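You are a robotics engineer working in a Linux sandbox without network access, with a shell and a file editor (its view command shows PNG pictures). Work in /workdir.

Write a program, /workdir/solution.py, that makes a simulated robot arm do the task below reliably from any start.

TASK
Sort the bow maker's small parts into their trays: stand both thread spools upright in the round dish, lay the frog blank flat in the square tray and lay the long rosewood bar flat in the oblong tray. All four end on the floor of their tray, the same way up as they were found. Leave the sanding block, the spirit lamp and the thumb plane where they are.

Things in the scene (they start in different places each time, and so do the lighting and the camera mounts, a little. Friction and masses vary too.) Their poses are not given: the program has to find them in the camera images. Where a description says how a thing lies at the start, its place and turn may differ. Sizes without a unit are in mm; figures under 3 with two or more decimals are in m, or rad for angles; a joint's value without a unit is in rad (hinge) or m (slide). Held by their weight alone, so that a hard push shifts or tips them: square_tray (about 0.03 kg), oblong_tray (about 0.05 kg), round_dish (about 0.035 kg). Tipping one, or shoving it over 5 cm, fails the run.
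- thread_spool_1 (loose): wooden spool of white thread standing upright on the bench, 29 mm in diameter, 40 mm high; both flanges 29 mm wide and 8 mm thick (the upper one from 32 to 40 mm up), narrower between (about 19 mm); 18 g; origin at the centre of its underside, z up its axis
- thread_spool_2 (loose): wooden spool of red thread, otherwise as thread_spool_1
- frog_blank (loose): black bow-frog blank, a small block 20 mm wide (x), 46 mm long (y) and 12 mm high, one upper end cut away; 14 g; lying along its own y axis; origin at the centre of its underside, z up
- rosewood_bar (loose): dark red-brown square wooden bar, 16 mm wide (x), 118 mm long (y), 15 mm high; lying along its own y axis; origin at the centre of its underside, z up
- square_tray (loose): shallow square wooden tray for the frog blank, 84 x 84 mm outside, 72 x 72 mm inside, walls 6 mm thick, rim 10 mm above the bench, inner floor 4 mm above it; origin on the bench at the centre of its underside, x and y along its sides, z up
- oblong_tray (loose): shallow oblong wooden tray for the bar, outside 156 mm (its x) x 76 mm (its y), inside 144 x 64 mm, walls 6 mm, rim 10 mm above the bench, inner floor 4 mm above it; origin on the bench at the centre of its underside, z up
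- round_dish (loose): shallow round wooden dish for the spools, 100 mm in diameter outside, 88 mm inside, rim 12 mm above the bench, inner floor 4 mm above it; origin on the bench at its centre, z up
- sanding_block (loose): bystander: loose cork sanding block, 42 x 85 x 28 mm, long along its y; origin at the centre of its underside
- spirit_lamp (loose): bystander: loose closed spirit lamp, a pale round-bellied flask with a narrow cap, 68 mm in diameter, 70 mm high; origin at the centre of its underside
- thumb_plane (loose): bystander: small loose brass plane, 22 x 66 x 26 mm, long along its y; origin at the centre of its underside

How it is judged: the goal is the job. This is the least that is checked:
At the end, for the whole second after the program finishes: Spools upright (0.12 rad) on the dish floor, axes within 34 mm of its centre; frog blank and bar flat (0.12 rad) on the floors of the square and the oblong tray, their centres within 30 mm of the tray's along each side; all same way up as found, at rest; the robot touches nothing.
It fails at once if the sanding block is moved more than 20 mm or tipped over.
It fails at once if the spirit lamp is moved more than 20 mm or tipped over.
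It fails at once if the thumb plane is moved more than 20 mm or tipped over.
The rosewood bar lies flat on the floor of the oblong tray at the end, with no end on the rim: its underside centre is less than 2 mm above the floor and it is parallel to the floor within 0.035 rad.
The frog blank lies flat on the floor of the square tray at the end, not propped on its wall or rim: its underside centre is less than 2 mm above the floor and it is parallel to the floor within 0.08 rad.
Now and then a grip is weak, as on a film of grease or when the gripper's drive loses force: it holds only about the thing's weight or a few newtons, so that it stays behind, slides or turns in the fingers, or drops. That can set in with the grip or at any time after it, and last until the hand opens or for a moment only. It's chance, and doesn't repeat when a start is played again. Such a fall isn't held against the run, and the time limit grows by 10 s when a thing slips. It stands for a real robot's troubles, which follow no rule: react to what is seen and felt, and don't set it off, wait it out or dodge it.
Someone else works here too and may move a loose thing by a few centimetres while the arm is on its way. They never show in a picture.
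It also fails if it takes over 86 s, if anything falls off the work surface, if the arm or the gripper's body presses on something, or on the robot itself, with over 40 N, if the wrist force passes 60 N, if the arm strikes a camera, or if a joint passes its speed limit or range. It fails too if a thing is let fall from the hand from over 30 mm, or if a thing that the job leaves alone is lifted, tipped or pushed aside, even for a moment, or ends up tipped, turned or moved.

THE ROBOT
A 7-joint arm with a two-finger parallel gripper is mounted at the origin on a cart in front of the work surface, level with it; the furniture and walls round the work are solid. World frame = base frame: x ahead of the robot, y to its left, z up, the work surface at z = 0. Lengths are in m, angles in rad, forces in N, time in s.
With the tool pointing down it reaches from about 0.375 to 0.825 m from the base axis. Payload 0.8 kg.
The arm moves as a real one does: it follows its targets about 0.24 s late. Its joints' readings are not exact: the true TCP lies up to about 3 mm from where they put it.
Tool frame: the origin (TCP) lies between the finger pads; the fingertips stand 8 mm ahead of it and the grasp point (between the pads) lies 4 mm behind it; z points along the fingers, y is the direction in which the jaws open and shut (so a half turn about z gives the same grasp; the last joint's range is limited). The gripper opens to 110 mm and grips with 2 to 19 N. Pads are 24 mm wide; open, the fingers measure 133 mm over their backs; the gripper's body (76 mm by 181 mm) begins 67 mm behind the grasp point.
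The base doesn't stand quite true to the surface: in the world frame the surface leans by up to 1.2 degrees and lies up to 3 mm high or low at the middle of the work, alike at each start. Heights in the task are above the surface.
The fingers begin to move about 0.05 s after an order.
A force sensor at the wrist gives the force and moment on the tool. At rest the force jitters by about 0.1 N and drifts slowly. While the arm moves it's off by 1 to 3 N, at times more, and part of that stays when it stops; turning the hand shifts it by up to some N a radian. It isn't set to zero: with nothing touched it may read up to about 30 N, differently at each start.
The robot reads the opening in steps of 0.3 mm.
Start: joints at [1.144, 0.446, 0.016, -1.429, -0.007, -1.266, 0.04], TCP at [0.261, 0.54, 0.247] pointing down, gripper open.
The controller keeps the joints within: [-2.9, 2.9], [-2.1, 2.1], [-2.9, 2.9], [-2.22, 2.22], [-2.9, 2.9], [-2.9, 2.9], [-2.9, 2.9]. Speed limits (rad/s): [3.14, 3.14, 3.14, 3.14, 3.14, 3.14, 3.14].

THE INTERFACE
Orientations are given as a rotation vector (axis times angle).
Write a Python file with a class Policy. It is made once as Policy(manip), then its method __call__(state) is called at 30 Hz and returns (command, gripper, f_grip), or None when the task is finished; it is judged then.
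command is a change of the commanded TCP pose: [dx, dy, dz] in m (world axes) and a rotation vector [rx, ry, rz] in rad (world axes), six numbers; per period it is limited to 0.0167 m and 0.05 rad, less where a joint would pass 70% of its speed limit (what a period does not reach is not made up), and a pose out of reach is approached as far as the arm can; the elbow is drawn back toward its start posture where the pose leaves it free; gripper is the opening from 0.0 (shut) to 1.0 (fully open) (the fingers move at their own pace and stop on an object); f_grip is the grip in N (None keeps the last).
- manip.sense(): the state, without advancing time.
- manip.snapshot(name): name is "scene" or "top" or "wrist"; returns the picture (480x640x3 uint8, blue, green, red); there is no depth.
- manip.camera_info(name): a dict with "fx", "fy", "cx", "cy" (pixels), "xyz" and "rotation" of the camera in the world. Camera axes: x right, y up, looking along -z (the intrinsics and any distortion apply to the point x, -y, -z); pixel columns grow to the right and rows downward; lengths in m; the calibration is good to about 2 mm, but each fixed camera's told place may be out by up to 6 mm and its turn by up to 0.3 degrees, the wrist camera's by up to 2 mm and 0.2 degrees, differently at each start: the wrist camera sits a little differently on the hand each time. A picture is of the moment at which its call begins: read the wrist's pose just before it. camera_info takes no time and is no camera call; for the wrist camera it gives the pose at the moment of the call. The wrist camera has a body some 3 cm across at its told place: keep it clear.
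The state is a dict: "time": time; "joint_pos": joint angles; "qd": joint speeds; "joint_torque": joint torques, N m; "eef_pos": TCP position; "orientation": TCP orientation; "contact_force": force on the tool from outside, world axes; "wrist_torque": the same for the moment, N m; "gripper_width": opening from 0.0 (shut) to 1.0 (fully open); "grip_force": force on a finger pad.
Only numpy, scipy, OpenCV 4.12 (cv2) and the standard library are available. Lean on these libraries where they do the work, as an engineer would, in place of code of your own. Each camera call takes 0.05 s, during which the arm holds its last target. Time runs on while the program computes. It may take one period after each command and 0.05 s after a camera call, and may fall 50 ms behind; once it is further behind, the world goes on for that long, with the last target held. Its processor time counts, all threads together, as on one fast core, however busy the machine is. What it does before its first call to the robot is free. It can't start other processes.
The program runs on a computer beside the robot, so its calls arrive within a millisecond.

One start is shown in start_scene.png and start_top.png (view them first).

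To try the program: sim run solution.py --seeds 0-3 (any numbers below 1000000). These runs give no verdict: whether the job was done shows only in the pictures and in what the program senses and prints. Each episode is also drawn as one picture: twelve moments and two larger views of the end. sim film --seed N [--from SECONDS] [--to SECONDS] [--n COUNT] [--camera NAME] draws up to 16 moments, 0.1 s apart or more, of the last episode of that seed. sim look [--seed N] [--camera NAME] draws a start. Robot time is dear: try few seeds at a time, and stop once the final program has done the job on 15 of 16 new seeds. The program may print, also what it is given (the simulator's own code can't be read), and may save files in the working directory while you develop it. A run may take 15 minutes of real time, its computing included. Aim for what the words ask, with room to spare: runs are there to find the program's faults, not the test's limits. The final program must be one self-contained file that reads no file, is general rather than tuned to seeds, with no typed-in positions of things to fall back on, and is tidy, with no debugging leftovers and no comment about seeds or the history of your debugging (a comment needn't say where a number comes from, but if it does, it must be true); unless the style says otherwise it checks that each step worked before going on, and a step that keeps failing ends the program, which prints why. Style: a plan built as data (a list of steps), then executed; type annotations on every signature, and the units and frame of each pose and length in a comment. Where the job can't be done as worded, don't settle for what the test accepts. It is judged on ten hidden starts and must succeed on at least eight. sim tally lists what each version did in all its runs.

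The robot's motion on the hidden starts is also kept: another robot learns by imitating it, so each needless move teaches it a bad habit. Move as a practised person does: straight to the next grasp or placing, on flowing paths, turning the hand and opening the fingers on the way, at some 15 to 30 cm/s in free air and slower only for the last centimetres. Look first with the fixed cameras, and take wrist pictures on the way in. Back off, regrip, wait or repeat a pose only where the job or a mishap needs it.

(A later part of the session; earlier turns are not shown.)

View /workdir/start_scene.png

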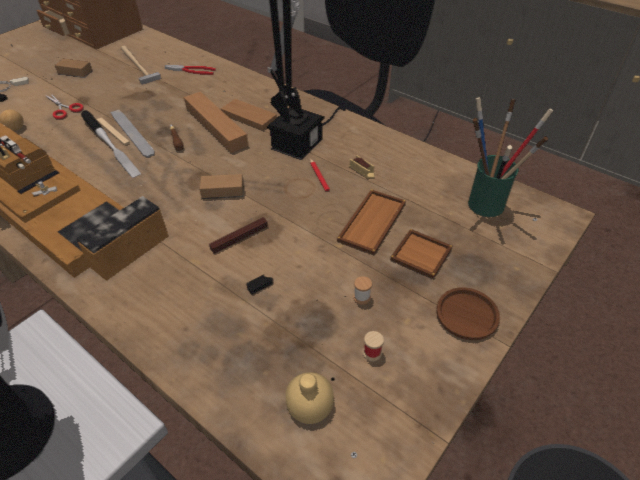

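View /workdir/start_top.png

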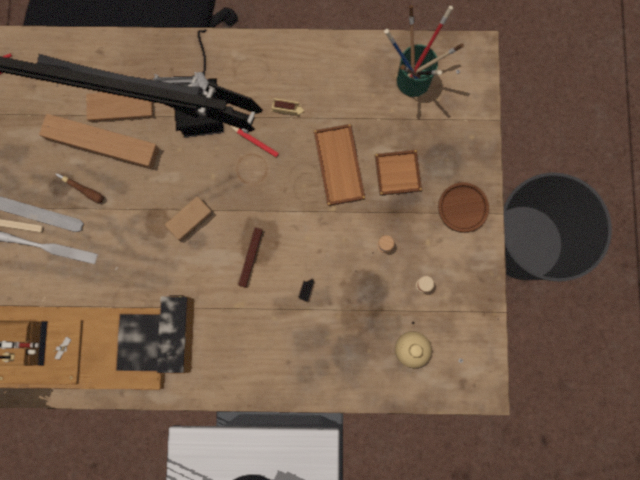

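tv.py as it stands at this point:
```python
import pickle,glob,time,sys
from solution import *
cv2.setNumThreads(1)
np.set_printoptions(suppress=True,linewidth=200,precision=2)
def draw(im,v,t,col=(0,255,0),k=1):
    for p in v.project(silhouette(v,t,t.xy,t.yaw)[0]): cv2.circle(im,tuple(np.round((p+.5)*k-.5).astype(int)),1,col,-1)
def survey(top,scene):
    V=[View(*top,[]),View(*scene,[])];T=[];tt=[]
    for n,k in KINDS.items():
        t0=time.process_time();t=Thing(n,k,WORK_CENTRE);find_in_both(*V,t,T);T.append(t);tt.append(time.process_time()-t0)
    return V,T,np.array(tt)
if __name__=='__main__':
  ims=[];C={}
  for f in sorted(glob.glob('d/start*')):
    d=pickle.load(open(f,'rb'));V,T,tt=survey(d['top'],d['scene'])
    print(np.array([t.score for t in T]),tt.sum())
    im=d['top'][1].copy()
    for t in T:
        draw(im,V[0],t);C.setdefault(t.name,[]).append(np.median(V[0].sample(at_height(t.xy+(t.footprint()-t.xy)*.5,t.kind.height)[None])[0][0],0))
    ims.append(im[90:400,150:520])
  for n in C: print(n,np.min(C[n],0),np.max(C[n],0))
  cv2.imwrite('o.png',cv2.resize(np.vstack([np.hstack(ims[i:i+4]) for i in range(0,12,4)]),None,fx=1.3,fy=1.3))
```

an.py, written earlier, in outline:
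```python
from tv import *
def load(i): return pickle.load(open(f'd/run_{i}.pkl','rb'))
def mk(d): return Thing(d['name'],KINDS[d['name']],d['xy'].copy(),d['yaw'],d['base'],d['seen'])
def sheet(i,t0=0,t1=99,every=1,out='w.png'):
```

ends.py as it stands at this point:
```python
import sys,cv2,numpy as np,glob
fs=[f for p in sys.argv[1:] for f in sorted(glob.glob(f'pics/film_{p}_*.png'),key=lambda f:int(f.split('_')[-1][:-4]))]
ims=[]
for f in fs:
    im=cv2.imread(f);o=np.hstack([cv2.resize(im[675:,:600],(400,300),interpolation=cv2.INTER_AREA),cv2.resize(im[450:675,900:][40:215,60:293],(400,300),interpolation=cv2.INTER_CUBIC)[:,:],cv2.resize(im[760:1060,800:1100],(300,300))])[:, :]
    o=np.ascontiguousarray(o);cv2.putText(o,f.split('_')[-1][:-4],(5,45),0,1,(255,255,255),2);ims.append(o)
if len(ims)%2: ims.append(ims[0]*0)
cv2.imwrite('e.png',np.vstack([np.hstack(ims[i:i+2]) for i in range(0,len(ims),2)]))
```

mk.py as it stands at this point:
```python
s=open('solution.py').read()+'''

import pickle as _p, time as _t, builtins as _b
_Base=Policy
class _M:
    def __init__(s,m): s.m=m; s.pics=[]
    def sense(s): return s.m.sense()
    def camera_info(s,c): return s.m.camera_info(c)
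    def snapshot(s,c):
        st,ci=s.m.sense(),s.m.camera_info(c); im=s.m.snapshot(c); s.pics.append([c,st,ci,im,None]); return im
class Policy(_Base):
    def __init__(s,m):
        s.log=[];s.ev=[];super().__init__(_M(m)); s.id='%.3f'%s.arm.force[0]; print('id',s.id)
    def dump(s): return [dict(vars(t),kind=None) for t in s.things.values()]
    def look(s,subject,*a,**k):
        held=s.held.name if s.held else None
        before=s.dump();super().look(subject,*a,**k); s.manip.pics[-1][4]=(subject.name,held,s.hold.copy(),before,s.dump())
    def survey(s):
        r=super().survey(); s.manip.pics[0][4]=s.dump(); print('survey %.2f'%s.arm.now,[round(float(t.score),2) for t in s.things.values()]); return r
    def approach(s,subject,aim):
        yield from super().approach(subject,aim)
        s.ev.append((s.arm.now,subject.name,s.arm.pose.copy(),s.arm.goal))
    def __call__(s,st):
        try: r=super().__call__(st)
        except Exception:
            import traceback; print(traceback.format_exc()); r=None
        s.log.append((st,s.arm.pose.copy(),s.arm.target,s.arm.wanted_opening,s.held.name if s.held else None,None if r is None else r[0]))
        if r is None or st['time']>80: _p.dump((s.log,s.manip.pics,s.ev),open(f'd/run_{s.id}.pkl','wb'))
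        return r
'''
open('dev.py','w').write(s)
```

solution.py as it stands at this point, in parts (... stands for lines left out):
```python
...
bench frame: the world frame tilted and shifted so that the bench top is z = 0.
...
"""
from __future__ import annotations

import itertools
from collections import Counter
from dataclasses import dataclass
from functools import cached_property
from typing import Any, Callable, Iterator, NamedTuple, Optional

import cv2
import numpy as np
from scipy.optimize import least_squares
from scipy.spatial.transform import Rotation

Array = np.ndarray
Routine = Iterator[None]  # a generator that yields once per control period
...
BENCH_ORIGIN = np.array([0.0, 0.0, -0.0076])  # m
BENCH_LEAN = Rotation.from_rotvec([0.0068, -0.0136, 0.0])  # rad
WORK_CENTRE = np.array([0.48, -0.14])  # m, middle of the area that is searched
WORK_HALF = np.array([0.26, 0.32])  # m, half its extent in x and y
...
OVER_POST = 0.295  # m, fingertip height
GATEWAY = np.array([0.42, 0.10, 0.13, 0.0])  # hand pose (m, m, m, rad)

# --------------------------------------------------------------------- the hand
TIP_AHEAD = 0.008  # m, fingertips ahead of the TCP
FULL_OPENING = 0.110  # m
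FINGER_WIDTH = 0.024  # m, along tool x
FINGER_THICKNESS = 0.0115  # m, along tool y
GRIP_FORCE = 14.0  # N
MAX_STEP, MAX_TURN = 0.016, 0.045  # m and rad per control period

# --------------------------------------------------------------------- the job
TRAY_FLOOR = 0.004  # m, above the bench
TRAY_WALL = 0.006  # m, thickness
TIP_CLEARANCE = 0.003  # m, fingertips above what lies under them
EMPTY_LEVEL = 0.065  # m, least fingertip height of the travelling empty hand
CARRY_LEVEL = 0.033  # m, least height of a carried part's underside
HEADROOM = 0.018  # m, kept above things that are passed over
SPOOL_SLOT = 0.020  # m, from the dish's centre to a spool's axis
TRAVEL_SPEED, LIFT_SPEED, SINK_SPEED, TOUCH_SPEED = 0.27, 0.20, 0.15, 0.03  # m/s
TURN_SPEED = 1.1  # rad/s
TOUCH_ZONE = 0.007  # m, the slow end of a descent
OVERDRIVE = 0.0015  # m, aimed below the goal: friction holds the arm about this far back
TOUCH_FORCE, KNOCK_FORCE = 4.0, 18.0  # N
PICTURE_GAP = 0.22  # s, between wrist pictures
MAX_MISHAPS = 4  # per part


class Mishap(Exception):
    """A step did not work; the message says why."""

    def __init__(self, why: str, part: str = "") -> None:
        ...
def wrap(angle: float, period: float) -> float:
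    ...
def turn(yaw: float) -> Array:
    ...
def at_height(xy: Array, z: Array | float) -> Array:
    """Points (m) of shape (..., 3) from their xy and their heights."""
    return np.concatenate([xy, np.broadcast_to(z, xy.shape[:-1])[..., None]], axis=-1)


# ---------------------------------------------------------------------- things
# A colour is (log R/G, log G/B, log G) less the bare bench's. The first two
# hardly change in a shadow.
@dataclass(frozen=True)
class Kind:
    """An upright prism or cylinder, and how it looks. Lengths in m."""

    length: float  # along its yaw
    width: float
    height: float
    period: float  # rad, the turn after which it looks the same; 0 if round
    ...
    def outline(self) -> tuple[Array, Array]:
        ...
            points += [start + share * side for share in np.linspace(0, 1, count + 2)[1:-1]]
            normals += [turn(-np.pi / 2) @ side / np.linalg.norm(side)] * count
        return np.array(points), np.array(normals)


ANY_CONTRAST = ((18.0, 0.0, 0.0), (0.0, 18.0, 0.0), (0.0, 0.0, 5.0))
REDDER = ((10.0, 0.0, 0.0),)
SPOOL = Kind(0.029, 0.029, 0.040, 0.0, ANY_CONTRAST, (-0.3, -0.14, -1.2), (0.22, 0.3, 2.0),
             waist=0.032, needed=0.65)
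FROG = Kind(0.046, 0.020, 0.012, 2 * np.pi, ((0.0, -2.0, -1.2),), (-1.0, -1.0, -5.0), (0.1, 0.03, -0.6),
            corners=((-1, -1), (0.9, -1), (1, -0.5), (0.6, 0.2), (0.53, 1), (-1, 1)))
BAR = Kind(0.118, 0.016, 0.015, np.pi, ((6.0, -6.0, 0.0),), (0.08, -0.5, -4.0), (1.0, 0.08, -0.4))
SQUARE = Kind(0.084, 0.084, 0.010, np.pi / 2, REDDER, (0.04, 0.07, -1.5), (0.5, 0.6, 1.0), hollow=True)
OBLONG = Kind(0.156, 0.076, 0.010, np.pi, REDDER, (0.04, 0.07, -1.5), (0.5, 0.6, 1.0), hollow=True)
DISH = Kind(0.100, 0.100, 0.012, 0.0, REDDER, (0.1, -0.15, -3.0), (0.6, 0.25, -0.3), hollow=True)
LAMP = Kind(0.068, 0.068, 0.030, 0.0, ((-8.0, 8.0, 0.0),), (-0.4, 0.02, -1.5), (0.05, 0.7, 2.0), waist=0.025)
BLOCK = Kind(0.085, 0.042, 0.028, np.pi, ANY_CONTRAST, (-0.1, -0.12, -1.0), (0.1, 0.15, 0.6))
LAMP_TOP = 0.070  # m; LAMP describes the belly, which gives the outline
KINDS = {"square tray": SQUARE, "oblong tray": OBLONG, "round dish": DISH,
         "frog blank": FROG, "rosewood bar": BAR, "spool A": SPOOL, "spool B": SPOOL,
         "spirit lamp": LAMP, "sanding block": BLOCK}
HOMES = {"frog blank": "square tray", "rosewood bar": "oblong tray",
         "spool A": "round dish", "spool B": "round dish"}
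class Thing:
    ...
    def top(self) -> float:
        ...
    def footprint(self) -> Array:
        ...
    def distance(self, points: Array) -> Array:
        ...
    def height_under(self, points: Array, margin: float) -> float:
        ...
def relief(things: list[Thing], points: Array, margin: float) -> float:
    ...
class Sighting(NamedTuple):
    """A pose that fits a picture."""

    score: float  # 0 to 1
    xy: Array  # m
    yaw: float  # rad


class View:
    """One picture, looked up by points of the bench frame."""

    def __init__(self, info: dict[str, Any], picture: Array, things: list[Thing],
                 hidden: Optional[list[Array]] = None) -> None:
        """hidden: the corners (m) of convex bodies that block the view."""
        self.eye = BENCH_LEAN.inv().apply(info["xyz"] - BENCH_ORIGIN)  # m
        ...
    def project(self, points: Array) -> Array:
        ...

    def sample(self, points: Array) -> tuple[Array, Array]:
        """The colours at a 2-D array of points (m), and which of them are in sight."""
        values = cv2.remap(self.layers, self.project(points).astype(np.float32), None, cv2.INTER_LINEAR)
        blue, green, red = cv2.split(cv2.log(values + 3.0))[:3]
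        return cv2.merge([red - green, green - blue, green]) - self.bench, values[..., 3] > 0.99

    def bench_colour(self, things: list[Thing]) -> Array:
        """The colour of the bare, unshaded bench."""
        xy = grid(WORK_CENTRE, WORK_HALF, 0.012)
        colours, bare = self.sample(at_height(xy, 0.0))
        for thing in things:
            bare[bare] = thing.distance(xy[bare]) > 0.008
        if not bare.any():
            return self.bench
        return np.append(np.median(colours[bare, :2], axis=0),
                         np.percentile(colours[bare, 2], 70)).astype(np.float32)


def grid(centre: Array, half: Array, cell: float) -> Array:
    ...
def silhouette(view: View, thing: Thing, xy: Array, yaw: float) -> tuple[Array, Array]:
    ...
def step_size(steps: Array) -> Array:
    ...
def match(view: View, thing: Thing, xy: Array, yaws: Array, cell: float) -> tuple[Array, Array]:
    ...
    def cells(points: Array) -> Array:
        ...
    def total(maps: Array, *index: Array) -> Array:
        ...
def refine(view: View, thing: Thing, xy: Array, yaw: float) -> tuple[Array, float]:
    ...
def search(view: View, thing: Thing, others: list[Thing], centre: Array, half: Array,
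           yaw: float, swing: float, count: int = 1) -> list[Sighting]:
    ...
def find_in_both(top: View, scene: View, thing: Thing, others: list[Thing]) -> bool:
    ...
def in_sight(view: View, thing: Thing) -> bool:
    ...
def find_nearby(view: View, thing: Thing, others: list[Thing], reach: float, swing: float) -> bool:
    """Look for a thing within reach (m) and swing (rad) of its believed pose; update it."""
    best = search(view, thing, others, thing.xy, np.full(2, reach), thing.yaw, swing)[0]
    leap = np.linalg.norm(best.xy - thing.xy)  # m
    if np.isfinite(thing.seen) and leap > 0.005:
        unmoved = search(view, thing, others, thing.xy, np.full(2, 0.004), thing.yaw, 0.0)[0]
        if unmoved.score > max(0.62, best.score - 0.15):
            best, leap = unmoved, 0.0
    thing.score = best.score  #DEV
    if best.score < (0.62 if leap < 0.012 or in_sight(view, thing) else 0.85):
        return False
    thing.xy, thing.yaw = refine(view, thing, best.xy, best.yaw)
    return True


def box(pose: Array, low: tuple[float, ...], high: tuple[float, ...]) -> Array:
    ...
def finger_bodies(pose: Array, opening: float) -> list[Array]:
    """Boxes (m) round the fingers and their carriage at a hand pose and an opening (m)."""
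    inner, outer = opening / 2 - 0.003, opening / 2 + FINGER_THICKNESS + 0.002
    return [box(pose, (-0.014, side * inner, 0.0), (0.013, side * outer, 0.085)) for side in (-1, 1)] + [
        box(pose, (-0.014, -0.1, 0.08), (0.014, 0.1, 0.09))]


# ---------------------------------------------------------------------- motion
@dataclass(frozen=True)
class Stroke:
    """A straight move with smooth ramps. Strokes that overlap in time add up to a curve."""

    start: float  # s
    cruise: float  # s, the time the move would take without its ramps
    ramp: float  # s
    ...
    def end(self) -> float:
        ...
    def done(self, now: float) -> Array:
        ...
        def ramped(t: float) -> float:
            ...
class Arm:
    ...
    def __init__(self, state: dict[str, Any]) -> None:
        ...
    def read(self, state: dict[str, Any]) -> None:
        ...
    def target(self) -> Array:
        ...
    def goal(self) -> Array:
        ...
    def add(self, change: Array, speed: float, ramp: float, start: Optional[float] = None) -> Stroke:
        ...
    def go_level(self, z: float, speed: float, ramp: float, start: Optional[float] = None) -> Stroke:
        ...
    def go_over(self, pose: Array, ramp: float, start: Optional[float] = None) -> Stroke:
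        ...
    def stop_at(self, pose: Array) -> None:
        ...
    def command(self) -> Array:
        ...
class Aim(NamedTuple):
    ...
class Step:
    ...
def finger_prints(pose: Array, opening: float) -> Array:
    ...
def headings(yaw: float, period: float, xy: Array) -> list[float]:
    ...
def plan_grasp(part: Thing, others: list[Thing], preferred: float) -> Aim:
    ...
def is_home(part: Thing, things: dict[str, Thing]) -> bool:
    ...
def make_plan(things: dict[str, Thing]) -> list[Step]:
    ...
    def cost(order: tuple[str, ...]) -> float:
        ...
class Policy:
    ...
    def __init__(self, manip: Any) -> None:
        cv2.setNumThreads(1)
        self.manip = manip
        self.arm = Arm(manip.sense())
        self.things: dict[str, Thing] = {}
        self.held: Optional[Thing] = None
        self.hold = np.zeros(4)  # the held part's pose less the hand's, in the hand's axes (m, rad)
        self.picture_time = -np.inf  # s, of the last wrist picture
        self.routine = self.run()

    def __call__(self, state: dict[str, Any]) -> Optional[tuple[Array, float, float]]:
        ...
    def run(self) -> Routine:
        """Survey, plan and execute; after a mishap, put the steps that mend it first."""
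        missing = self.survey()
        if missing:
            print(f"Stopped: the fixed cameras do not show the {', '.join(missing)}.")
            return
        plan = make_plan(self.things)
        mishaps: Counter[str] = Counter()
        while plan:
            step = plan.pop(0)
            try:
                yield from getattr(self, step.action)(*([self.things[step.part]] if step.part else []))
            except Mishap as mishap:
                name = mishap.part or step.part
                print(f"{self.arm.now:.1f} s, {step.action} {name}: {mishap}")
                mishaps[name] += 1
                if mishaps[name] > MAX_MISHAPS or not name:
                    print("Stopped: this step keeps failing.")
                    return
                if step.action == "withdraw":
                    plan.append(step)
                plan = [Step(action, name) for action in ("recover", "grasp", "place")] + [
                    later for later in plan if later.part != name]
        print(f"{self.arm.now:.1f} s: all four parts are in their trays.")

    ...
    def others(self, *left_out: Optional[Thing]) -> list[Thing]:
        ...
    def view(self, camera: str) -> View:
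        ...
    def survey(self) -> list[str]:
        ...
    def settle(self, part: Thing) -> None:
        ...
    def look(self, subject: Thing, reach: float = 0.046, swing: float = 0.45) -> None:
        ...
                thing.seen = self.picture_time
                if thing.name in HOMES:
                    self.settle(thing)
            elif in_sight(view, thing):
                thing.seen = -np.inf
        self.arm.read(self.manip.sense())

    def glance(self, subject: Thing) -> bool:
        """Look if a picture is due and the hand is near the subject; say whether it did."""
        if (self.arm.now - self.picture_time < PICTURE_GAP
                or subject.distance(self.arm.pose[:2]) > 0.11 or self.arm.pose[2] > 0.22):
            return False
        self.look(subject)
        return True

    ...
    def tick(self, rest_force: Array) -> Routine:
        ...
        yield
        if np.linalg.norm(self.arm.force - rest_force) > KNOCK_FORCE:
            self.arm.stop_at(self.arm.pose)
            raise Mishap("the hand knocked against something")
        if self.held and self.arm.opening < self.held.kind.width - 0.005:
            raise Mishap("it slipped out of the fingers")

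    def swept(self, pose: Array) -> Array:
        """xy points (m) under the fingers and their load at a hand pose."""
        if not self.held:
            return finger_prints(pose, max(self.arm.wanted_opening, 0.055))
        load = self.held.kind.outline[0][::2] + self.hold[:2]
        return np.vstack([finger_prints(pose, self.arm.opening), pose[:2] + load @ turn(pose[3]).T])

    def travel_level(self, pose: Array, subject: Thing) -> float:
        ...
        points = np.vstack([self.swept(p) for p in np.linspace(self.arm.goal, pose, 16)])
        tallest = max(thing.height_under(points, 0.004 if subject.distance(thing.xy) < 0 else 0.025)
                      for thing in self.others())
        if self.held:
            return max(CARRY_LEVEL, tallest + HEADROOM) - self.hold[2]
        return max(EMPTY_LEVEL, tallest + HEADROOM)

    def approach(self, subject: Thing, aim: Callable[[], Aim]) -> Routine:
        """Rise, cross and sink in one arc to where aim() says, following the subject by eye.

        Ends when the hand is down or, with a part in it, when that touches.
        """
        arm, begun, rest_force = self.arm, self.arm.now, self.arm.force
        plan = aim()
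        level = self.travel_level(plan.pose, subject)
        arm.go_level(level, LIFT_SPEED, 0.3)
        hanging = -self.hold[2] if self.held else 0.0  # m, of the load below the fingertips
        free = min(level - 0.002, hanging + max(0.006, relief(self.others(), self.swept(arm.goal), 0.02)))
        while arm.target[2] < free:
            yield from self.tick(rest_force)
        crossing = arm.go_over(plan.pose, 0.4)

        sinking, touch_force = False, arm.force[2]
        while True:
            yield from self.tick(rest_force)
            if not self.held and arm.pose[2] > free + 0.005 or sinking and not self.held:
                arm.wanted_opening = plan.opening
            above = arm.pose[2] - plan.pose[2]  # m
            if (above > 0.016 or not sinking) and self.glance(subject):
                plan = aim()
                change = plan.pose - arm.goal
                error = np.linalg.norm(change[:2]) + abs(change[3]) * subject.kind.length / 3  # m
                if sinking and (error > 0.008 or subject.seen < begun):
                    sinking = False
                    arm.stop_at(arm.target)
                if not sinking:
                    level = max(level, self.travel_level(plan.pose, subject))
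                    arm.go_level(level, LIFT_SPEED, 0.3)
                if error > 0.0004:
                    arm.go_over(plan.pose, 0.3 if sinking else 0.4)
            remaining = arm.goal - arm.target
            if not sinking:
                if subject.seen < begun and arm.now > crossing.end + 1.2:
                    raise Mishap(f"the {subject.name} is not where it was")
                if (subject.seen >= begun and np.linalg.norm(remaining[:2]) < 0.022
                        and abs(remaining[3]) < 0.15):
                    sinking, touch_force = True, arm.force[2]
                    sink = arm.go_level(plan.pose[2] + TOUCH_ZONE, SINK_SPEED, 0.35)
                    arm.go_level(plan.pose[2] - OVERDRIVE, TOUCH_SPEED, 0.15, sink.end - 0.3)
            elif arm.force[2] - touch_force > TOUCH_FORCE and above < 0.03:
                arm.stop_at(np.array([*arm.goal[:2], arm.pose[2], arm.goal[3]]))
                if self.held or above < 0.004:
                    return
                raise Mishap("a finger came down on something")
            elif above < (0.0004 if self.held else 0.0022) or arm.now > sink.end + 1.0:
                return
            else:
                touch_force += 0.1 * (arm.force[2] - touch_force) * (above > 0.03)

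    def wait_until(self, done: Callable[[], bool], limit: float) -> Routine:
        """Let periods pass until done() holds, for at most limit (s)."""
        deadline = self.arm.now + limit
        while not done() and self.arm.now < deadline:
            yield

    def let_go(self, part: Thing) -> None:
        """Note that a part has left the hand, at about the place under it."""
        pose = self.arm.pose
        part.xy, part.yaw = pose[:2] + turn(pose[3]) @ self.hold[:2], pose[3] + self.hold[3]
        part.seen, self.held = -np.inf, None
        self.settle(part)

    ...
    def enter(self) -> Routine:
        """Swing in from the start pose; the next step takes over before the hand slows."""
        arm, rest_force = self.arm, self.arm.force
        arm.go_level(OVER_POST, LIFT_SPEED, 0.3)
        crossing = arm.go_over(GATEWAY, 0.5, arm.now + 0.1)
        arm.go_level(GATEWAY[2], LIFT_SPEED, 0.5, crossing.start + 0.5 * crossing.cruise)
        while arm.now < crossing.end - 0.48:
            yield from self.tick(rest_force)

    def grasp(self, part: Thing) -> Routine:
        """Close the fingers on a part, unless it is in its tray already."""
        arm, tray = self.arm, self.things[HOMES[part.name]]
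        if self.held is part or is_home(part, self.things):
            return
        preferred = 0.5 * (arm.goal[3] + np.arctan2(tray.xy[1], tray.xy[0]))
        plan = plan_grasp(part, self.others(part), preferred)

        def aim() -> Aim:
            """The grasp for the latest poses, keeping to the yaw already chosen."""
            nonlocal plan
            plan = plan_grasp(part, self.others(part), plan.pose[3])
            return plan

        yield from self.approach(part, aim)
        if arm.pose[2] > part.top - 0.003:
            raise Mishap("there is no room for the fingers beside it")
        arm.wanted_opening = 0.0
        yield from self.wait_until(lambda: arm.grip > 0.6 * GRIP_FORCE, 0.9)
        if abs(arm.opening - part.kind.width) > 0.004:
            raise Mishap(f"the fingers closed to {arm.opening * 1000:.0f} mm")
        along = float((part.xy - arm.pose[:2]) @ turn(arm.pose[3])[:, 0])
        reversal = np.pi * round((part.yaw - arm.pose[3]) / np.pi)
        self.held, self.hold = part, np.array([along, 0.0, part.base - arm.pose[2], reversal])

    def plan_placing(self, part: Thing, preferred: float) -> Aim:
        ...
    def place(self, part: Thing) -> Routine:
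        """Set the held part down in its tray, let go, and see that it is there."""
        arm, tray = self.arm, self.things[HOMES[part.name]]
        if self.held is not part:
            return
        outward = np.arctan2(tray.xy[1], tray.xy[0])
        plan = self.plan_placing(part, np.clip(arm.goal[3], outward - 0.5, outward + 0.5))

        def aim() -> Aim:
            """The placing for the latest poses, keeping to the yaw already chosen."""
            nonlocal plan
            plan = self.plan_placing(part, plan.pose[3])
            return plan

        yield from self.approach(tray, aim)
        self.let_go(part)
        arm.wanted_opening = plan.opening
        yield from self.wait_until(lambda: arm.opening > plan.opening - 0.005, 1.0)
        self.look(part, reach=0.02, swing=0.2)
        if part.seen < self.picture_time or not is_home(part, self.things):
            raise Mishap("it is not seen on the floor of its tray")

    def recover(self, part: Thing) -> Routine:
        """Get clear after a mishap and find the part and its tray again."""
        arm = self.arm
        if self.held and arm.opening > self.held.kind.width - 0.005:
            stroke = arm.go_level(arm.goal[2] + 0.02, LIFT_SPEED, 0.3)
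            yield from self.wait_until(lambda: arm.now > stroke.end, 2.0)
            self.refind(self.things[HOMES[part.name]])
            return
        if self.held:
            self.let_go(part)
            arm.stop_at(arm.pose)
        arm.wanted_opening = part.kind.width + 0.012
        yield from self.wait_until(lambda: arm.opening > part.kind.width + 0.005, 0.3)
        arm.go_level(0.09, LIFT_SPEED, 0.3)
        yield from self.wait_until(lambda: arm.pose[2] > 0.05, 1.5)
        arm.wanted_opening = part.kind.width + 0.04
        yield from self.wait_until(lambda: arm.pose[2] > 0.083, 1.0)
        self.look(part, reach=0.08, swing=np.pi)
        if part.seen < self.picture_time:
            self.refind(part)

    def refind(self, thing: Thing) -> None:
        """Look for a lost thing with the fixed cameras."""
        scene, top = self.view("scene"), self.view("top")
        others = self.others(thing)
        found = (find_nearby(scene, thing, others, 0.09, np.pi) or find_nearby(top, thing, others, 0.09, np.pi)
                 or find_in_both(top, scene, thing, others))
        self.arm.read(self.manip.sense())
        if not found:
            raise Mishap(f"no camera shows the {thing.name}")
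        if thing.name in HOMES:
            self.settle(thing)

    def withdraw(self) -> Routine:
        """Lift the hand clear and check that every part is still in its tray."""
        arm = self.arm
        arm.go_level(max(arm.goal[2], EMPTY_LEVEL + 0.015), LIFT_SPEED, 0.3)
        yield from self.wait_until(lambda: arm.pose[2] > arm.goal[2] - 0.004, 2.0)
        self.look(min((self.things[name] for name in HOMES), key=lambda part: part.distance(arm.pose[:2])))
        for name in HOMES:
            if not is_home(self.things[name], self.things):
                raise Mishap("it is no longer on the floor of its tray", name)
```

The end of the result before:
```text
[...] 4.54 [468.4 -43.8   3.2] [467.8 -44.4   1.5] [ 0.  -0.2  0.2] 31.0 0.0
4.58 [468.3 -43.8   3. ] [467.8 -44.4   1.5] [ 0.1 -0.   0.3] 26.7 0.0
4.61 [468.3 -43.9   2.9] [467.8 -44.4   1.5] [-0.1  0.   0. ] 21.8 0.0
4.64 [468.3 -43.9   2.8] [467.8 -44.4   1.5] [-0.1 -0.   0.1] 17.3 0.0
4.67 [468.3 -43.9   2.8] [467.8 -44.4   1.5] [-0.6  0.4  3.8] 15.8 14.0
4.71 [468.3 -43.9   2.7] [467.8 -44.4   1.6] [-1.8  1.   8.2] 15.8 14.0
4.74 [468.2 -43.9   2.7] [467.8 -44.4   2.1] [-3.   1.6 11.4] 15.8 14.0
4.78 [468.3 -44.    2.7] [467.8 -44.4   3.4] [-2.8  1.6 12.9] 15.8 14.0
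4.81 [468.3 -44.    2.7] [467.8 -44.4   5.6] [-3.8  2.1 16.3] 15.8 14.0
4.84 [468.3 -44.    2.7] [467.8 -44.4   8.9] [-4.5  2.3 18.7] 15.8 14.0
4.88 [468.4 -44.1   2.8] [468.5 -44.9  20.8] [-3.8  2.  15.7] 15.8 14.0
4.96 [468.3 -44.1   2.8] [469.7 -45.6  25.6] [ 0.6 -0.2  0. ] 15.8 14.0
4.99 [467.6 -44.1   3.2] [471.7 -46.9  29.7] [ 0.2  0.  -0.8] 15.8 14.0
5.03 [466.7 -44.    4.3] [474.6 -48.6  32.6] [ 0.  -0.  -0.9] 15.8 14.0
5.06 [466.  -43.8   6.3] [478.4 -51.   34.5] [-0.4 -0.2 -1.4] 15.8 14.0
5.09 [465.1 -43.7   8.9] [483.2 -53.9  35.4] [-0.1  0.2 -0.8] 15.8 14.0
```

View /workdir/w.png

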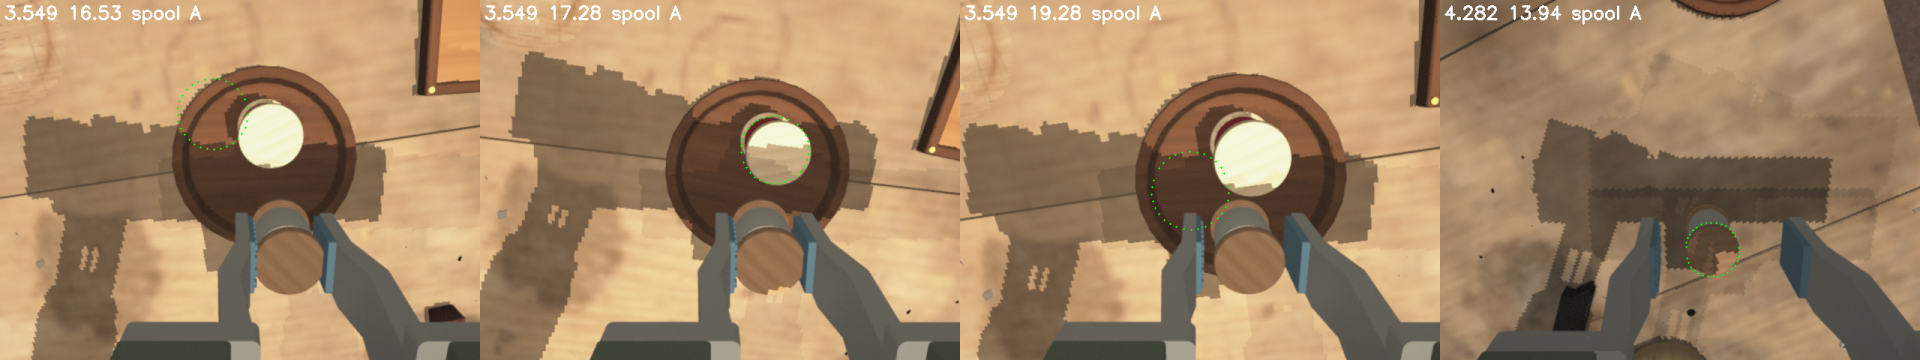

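```bash
cd /workdir; python3 - <<'E'
s=open('solution.py').read()
def rep(a,b):
    global s
    assert s.count(a)==1,(s.count(a),a)
    s=s.replace(a,b)
def cut(a,b,new):
    global s
    i=s.index(a);j=s.index(b,i) if b else len(s);s=s[:i]+new+s[j:]
cut('class View:','    def bench_colour','''class Camera:
    """A pinhole camera placed in the bench frame."""

    def __init__(self, info: dict[str, Any]) -> None:
        self.eye = BENCH_LEAN.inv().apply(info["xyz"] - BENCH_ORIGIN)  # m
        self.axes = (BENCH_LEAN.inv() * Rotation.from_rotvec(info["rotation"])).as_matrix()
        self.focal = np.array([-info["fx"], info["fy"]])  # pixels
        self.centre = np.array([info["cx"], info["cy"]])  # pixels

    def project(self, points: Array) -> Array:
        """Pixel (column, row) of points (m)."""
        local = (points - self.eye) @ self.axes
        return self.centre + self.focal * local[..., :2] / np.minimum(local[..., 2:], -1e-3)


class View(Camera):
    """One picture, looked up by points of the bench frame."""

    def __init__(self, info: dict[str, Any], picture: Array, things: list[Thing],
                 hidden: Sequence[Array] = ()) -> None:
        """things: what lies on the bench; hidden: the corners (m) of bodies that block the view."""
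        super().__init__(info)
        clear = np.ones(picture.shape[:2], np.float32)
        for corners in hidden:
            cv2.fillConvexPoly(clear, cv2.convexHull(self.project(corners).astype(np.int32)), 0.0)
        self.layers = cv2.merge([cv2.GaussianBlur(picture.astype(np.float32), (3, 3), 0), clear])
        self.bench = np.zeros(3, np.float32)
        self.bench = self.bench_colour(things)

    def sample(self, points: Array) -> tuple[Array, Array]:
        """The colours at a 2-D array of points (m), and which of them are in sight."""
        values = cv2.remap(self.layers, self.project(points).astype(np.float32), None, cv2.INTER_LINEAR)
        blue, green, red = cv2.split(cv2.log(values + 3.0))[:3]
        colours = cv2.merge([red - green, green - blue, green]) - self.bench
        colours[values[..., 1] > 245, :2] = 0  # overexposed: the hue is lost
        return colours, values[..., 3] > 0.99

''')
rep("NamedTuple, Optional","NamedTuple, Optional, Sequence")
rep("(-0.3, -0.14, -1.2), (0.22, 0.3, 2.0)","(-0.4, -0.14, -1.3), (0.18, 0.3, 2.0)")
cut("    best = search(view, thing, others, thing.xy, np.full(2, reach)","    thing.xy, thing.yaw = refine(view, thing, best.xy, best.yaw)\n    return True\n\n\ndef box",
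'''    best = search(view, thing, others, thing.xy, np.full(2, 0.004), thing.yaw, 0.0)[0]
    if not (np.isfinite(thing.seen) and best.score > CLEAR_SCORE):
        elsewhere = search(view, thing, others, thing.xy, np.full(2, reach), thing.yaw, swing)[0]
        if np.linalg.norm(elsewhere.xy - thing.xy) < (0.005 if np.isfinite(thing.seen) else 0.014):
            best = elsewhere
        elif elsewhere.score > max(best.score + 0.15, CLEAR_SCORE + 0.1 * (not in_sight(view, thing))):
            best = elsewhere
    thing.score = best.score  #DEV
    if best.score < FAIR_SCORE:
        return False
''')
rep('''swing (rad) of its believed pose; update it."""
    best''','''swing (rad) of its believed pose; update it.

    It takes a clearer match to believe that the thing has moved than that it has stayed.
    """
    best''')
rep("MAX_MISHAPS = 4  # per part","FAIR_SCORE, CLEAR_SCORE = 0.62, 0.75  # of a match, where 1 is a perfect one\nMAX_MISHAPS = 4  # per part")
rep("        self.picture_time = -np.inf","        self.aim = Aim(GATEWAY, FULL_OPENING)  # of the approach under way\n        self.begun = self.arm.now  # s, when the current step began\n        self.rest_force = self.arm.force  # N, world axes: the wrist's reading at that time\n        self.picture_time = -np.inf")
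rep("            step = plan.pop(0)\n","            step = plan.pop(0)\n            self.begun, self.rest_force = self.arm.now, self.arm.force\n")
cut("    def glance(","    def swept(",'''    def picture_due(self, subject: Thing) -> bool:
        """Whether it is time for a wrist picture, and much of the subject would be in it."""
        if self.arm.now - self.picture_time < PICTURE_GAP or self.arm.pose[2] > 0.2:
            return False
        pixels = Camera(self.manip.camera_info("wrist")).project(at_height(subject.footprint(), subject.top))
        return bool(np.all((pixels > 0) & (pixels < WRIST_WINDOW), axis=1).mean() > subject.kind.needed)

    # ---- moving
    def tick(self) -> Routine:
        """Let one period pass; notice a knock or a lost part."""
        yield
        arm = self.arm
        if np.linalg.norm(arm.force - self.rest_force) > KNOCK_FORCE:
            arm.stop_at(arm.pose)
            raise Mishap("the hand knocked against something")
        if self.held and arm.opening < self.held.kind.width - 0.005:
            self.let_go(self.held)
            arm.stop_at(arm.target)
            raise Mishap("it slipped out of the fingers")

''')
rep("MAX_STEP, MAX_TURN","WRIST_WINDOW = (640, 440)  # pixels, of the wrist picture above the fingers' carriage\nMAX_STEP, MAX_TURN")
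cut("    def approach(","    def wait_until(",'''    def approach(self, subject: Thing, replan: Replan) -> Routine:
        """Rise, cross and sink to self.aim in one arc, following the subject by eye."""
        yield from self.lift_off(subject)
        deadline = self.arm.go_over(self.aim.pose, 0.4).end + 1.2  # s
        for _ in range(3):
            yield from self.cross(subject, replan, deadline)
            if (yield from self.sink(subject, replan)):
                return
            deadline = self.arm.now + 1.5
        raise Mishap(f"the {subject.name} does not stay in its place")

    def lift_off(self, subject: Thing) -> Routine:
        """Start up to the travel level; end once the hand may move sideways."""
        arm, level = self.arm, self.travel_level(self.aim.pose, subject)
        arm.go_level(level, LIFT_SPEED, 0.3)
        hanging = -self.hold[2] if self.held else 0.0  # m, of the load below the fingertips
        free = hanging + max(0.006, relief(self.others(), self.swept(arm.goal), 0.02))  # m
        while arm.target[2] < min(free, level - 0.002):
            yield from self.tick()

    def follow(self, subject: Thing, replan: Replan) -> float:
        """Look at the subject and aim anew; return how far (m) the aim is from the hand's goal."""
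        self.look(subject)
        self.aim = replan(self.aim.pose[3])
        change = self.aim.pose - self.arm.goal
        return float(np.linalg.norm(change[:2]) + abs(change[3]) * subject.kind.length / 3)

    def cross(self, subject: Thing, replan: Replan, deadline: float) -> Routine:
        """Travel until the hand is nearly over the aim; the subject must be seen by the deadline (s)."""
        arm = self.arm
        while True:
            if not self.held and arm.pose[2] > 0.045:
                arm.wanted_opening = self.aim.opening
            if self.picture_due(subject) and self.follow(subject, replan) > 0.0004:
                arm.go_level(max(arm.goal[2], self.travel_level(self.aim.pose, subject)), LIFT_SPEED, 0.3)
                arm.go_over(self.aim.pose, 0.4)
            remaining = arm.goal - arm.target
            if subject.seen < self.begun:
                if arm.now > deadline:
                    raise Mishap(f"the {subject.name} is not where it was")
            elif np.linalg.norm(remaining[:2]) < 0.022 and abs(remaining[3]) < 0.15:
                return
            yield from self.tick()

    def sink(self, subject: Thing, replan: Replan) -> Generator[None, None, bool]:
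        """Go down to the aim, or until the load touches; return False if the subject moves away."""
        arm, depth, free_force = self.arm, self.aim.pose[2], self.arm.force[2]  # m, N
        fast = arm.go_level(depth + TOUCH_ZONE, SINK_SPEED, 0.35)
        arm.go_level(depth - OVERDRIVE, TOUCH_SPEED, 0.15, fast.end - 0.3)
        early = 0.0004 if self.held else 0.0022  # m; the empty hand sinks the rest as the fingers close
        while arm.pose[2] > depth + early and arm.now < fast.end + 1.0:
            if not self.held:
                arm.wanted_opening = self.aim.opening
            if arm.pose[2] > depth + 0.03:
                free_force += 0.1 * (arm.force[2] - free_force)
            elif arm.force[2] - free_force > TOUCH_FORCE:
                arm.stop_at(np.array([*arm.goal[:2], arm.pose[2], arm.goal[3]]))
                if self.held or arm.pose[2] < depth + 0.004:
                    return True
                raise Mishap("a finger came down on something")
            if arm.pose[2] > depth + 0.016 and self.picture_due(subject):
                error = self.follow(subject, replan)
                if error > 0.008 or subject.seen < self.begun or abs(self.aim.pose[2] - depth) > 0.005:
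                    arm.stop_at(arm.target)
                    arm.go_level(self.travel_level(self.aim.pose, subject), LIFT_SPEED, 0.3)
                    arm.go_over(self.aim.pose, 0.4, arm.now + 0.2)
                    return False
                arm.go_over(self.aim.pose, 0.3)
            yield from self.tick()
        arm.go_level(depth + (0.0 if self.held else 0.0006), LIFT_SPEED, 0.05)
        return True

''')
rep("Callable, Iterator","Callable, Generator, Iterator")
rep('''@dataclass(frozen=True)
class Step:''','''Replan = Callable[[float], Aim]  # the aim for the latest poses, with a yaw (rad) near the given one


@dataclass(frozen=True)
class Step:''')
rep("        arm, rest_force = self.arm, self.arm.force\n","        arm = self.arm\n")
rep("yield from self.tick(rest_force)","yield from self.tick()")
cut("        preferred = 0.5 * (arm.goal","        along = float",'''
        def replan(yaw: float) -> Aim:
            return plan_grasp(part, self.others(part), yaw)

        self.aim = replan(0.5 * (arm.goal[3] + np.arctan2(tray.xy[1], tray.xy[0])))
        yield from self.approach(part, replan)
        if arm.pose[2] > part.top - 0.003:
            raise Mishap("there is no room for the fingers beside it")
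        yield from self.squeeze(part)
''')
rep('''    def let_go(self''','''    def squeeze(self, part: Thing) -> Routine:
        """Close the fingers on a part and check their width and force; renew a weak grip."""
        arm = self.arm
        for _ in range(3):
            arm.wanted_opening = 0.0
            yield from self.wait_until(lambda: arm.grip > 0.6 * GRIP_FORCE, 0.6)
            if abs(arm.opening - part.kind.width) > 0.004:
                raise Mishap(f"the fingers closed to {arm.opening * 1000:.0f} mm")
            if arm.grip > 0.6 * GRIP_FORCE:
                return
            print(f"{arm.now:.1f} s, {part.name}: the grip is only {arm.grip:.1f} N")
            yield from self.release(part)
        raise Mishap("the grip stays weak")

    def release(self, part: Thing) -> Routine:
        """Open the fingers just clear of a part."""
        arm = self.arm
        arm.wanted_opening = min(self.aim.opening, part.kind.width + 0.012)
        yield from self.wait_until(lambda: arm.opening > arm.wanted_opening - 0.004, 1.0)

    def let_go(self''')
cut("        outward = np.arctan2(tray.xy[1], tray.xy[0])\n        plan =","    def refind(",'''
        def replan(yaw: float) -> Aim:
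            return self.plan_placing(part, yaw)

        outward = np.arctan2(tray.xy[1], tray.xy[0])  # rad
        self.aim = replan(np.clip(arm.goal[3], outward - 0.5, outward + 0.5))
        yield from self.approach(tray, replan)
        self.let_go(part)
        yield from self.release(part)
        self.look(part, reach=0.02, swing=0.2)
        if part.seen < self.picture_time or not is_home(part, self.things):
            raise Mishap("it is not seen on the floor of its tray")

    def recover(self, part: Thing) -> Routine:
        """Get clear after a mishap and find the part again or, if it is still held, its tray."""
        arm = self.arm
        if self.held:
            arm.go_level(max(arm.goal[2], CARRY_LEVEL - self.hold[2]), LIFT_SPEED, 0.3)
            yield from self.wait_until(lambda: arm.pose[2] > arm.goal[2] - 0.003, 1.5)
            self.refind(self.things[HOMES[part.name]])
            return
        if arm.grip > 0.5 and arm.opening > 0.005:
            arm.wanted_opening = arm.opening + 0.010
            yield from self.wait_until(lambda: arm.opening > arm.wanted_opening - 0.004, 0.5)
        over = np.append(part.xy, [0.0, arm.goal[3]])
        arm.go_level(max(LOOK_LEVEL, self.travel_level(over, part)), LIFT_SPEED, 0.3)
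        yield from self.wait_until(lambda: arm.target[2] > 0.05, 1.0)
        arm.go_over(over, 0.4)
        arm.wanted_opening = part.kind.width + 0.026
        yield from self.wait_until(lambda: np.linalg.norm((arm.goal - arm.pose)[:3]) < 0.012, 3.0)
        part.seen = -np.inf
        self.look(part, reach=0.07, swing=np.pi)
        if part.seen < self.picture_time:
            arm.wanted_opening = FULL_OPENING
            yield from self.wait_until(lambda: arm.opening > 0.1, 1.0)
            self.look(part, reach=0.095, swing=np.pi)
        if part.seen < self.picture_time:
            self.refind(part)

''')
rep("CARRY_LEVEL = ","LOOK_LEVEL = 0.075  # m, fingertip height from which a lost part is sought\nCARRY_LEVEL = ")
rep("max(arm.goal[2], EMPTY_LEVEL + 0.015)","max(arm.goal[2], EMPTY_LEVEL)")
cut("def wrap(","def turn(","")
open('solution.py','w').write(s)
m=open('mk.py').read()
m=m.replace("    def __call__(s,st):\n",'''    def tick(s):
        import os
        if INJ and s.held:
            k=s.held.name
            if not hasattr(s,'rng'): s.rng=np.random.default_rng(int(abs(float(s.id))*1000)); s.when={n:s.rng.uniform(.45,1.7) for n in HOMES}
            if k in s.when and s.arm.now>s.begun+s.when[k]:
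                print('inject',k,'%.2f'%s.arm.now,(s.arm.pose*1000).round()); del s.when[k]; s.arm.wanted_opening=s.held.kind.width+.003; s.re=s.arm.now+.2
            if getattr(s,'re',None) and s.arm.now>s.re: s.arm.wanted_opening=0.; s.re=None
        yield from super().tick()
    def __call__(s,st):
''').replace("open('dev.py','w').write(s)","open('dev.py','w').write(s+'INJ=0\\n');open('inj.py','w').write(s+'INJ=1\\n')")
open('mk.py','w').write(m)
E
OMP_NUM_THREADS=1 python3 tv.py | head -12; OMP_NUM_THREADS=1 python3 rp.py
python3 - <<'E'
from an import *
for f in sorted(glob.glob('d/run_*')):
    log,pics,ev=pickle.load(open(f,'rb'));P=np.array([l[1] for l in log])
    print([ (P[np.argmax(P[:,1]<y)][[0,2]]*1000).round().tolist() for y in (.5,.47,.44,.38,.25,.13,.09)])
E
```

```text
[0.98 0.99 0.99 0.87 0.85 0.99 0.9  0.95 0.94] 1.2772164970000002
[0.98 0.97 0.98 0.92 0.88 0.98 0.95 0.96 0.92] 1.0558345560000004
[0.99 0.98 0.96 0.86 0.86 0.96 0.95 0.95 0.94] 0.935694787000001
[0.99 0.97 0.99 0.88 0.86 0.99 0.92 0.96 0.98] 0.8577702469999995
[0.99 0.99 1.   0.91 0.89 0.98 0.98 0.97 0.93] 0.8752725810000008
[0.93 0.99 0.95 0.84 0.71 0.98 0.96 0.93 0.96] 0.8646700809999999
[0.98 0.98 0.97 0.89 0.88 0.95 0.88 0.99 0.99] 0.8545428610000005
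[0.94 0.99 0.96 0.88 0.91 1.   0.96 0.97 0.88] 0.8682376570000025
[0.99 0.97 0.99 0.85 0.76 0.98 0.93 0.95 0.98] 1.1021307880000002
[0.99 0.97 0.99 0.72 0.81 0.93 0.88 0.94 0.89] 0.9335957050000001
[0.97 1.   0.98 0.87 0.96 0.93 0.91 0.97 0.91] 0.8493656989999998
[0.95 0.94 0.97 0.87 0.8  0.91 0.9  0.92 0.96] 1.2037374270000019
-0.295 7.83 spool B jump 17.5 score 0.89
-0.295 miss 5.0 7.3 7.6 9.3 9.6 12.3 12.6 15.1 17.6 17.9 20.2 20.4 ms 28 58
-17.958 miss 5.9 8.7 10.9 13.8 16.1 17.8 18.1 18.3 18.6 24.5 ms 29 50
-8.049 miss 5.4 7.4 7.7 7.9 8.2 11.1 13.6 13.9 16.4 18.9 21.3 ms 29 57
3.549 miss 6.3 8.7 13.7 15.8 20.2 20.4 23.0 23.3 23.5 ms 25 42
4.282 13.94 spool A jump 11.6 score 0.93
4.282 miss 4.9 5.1 5.4 8.1 10.9 13.4 15.9 18.6 21.5 ms 26 89
7.228 3.36 spool B jump 29.9 score 0.94
7.228 miss 6.2 8.8 9.0 11.5 11.7 14.7 15.0 17.6 20.0 20.3 22.6 ms 28 54
[[282.0, 293.0], [293.0, 297.0], [305.0, 298.0], [326.0, 298.0], [372.0, 241.0], [416.0, 142.0], [428.0, 110.0]]
[[282.0, 293.0], [293.0, 297.0], [305.0, 298.0], [326.0, 298.0], [372.0, 241.0], [418.0, 139.0], [428.0, 113.0]]
[[282.0, 293.0], [293.0, 297.0], [305.0, 298.0], [326.0, 298.0], [372.0, 241.0], [419.0, 143.0], [438.0, 111.0]]
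[[282.0, 293.0], [293.0, 297.0], [305.0, 298.0], [326.0, 298.0], [372.0, 241.0], [415.0, 146.0], [430.0, 104.0]]
[[282.0, 293.0], [293.0, 297.0], [305.0, 298.0], [326.0, 298.0], [372.0, 241.0], [418.0, 143.0], [431.0, 114.0]]
[[282.0, 293.0], [293.0, 297.0], [305.0, 298.0], [326.0, 298.0], [372.0, 241.0], [416.0, 142.0], [426.0, 113.0]]
```

```bash
cd /workdir; mkdir -p d/old; mv d/run_* d/old; python3 mk.py; sim run inj.py --seeds 9-12 | tee out.txt; python3 ends.py $(grep -o "film_[0-9]*" out.txt | head -1 | cut -c6-)
```

View /workdir/e.png

```text
seed 9: ran (32.55 s, 1.35 s of it while the program computed)
  peaks (forces smoothed over 0.04 s; joint_speed as a share of its limit): {'wrist_N': 31.35, 'joint_speed': 0.27}; upsets: ['thread_spool_1 was moved 22 mm at 13.1 s']
  printed:
    id -7.994
    survey 1.39 [0.99, 0.99, 1.0, 0.91, 0.89, 0.98, 0.98, 0.97, 0.93]
    inject rosewood bar 5.67 [ 437.   13.   29. -222.]
    6.1 s, place rosewood bar: it slipped out of the fingers
    inject frog blank 15.59 [ 541. -254.   60.  147.]
    16.0 s, place frog blank: it slipped out of the fingers
    inject spool A 20.59 [ 587. -374.   51. -232.]
    inject spool B 24.59 [ 410. -305.   32. -406.]
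    25.0 s, place spool B: it slipped out of the fingers
    31.2 s: all four parts are in their trays.
seed 10: ran (32.29 s, 1.02 s of it while the program computed)
  peaks (forces smoothed over 0.04 s; joint_speed as a share of its limit): {'wrist_N': 17.85, 'joint_speed': 0.25}
  printed:
    id 5.116
    survey 1.12 [0.99, 0.97, 0.99, 0.72, 0.81, 0.93, 0.88, 0.94, 0.89]
    inject spool B 5.66 [ 483.  -80.   43. -272.]
    6.1 s, place spool B: it slipped out of the fingers
    inject spool A 15.64 [ 566. -349.   36. -403.]
    inject rosewood bar 19.54 [ 522. -232.   39. -134.]
    19.9 s, place rosewood bar: it slipped out of the fingers
    inject frog blank 29.48 [ 621. -226.   40. -113.]
    29.9 s, place frog blank: it slipped out of the fingers
    31.0 s: all four parts are in their trays.
seed 11: stopped at 42.87 s: the program stopped with an error, or used up its computing time (42.87 s, 1.07 s of it while the program computed)
  peaks (forces smoothed over 0.04 s; joint_speed as a share of its limit): {'wrist_N': 19.53, 'joint_speed': 0.29}
  printed:
    Traceback (most recent call last):
      File "/workdir/inj.py", line 984, in __call__
        if r is None or st['time']>80: _p.dump((s.log,s.manip.pics,s.ev),open(f'd/run_{s.id}.pkl','wb'))
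                                       ~~~~~~~^^^^^^^^^^^^^^^^^^^^^^^^^^^^^^^^^^^^^^^^^^^^^^^^^^^^^^^^^^
    OSError: [Errno 27] File too large
    id -11.975
    survey 0.96 [0.99, 0.98, 0.96, 0.86, 0.86, 0.96, 0.95, 0.95, 0.94]
    5.7 s, place rosewood bar: it slipped out of the fingers
    inject rosewood bar 8.91 [ 459. -151.   37.  137.]
    9.3 s, place rosewood bar: it slipped out of the fingers
    inject spool B 19.59 [ 606. -114.   41. -159.]
    inject frog blank 24.32 [ 528. -324.   40. -196.]
    24.7 s, place frog blank: it slipped out of the fingers
    inject spool A 28.96 [ 493. -185.   55. -228.]
    29.4 s, place spool A: it slipped out of the fingers
    33.4 s, grasp spool A: the spool A is not where it was
    36.5 s, grasp spool A: the spool A is not where it was
    39.4 s, grasp spool A: the spool A is not where it was
    42.9 s, grasp spool A: the spool A is not where it was
    Stopped: this step keeps failing.
seed 12: ran (23.99 s, 0.41 s of it while the program computed)
  peaks (forces smoothed over 0.04 s; joint_speed as a share of its limit): {'wrist_N': 54.78, 'joint_speed': 0.66}
  printed:
    id 6.195
    survey 0.51 [0.97, 0.9, 0.97, 0.92, 0.78, 0.99, 0.96, 0.98, 0.94]
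    inject spool B 5.01 [ 473.  -48.   47. -311.]
    5.4 s, place spool B: it slipped out of the fingers
    8.7 s, grasp spool B: the hand knocked against something
    13.4 s, grasp spool B: the hand knocked against something
    18.3 s, grasp spool B: the hand knocked against something
    22.7 s, grasp spool B: the hand knocked against something
    Stopped: this step keeps failing.
seed 9 drawn, picture: /workdir/pics/film_33_9.png
seed 10 drawn, picture: /workdir/pics/film_33_10.png
seed 11 drawn, picture: /workdir/pics/film_33_11.png
seed 12 drawn, picture: /workdir/pics/film_33_12.png
4 run
```

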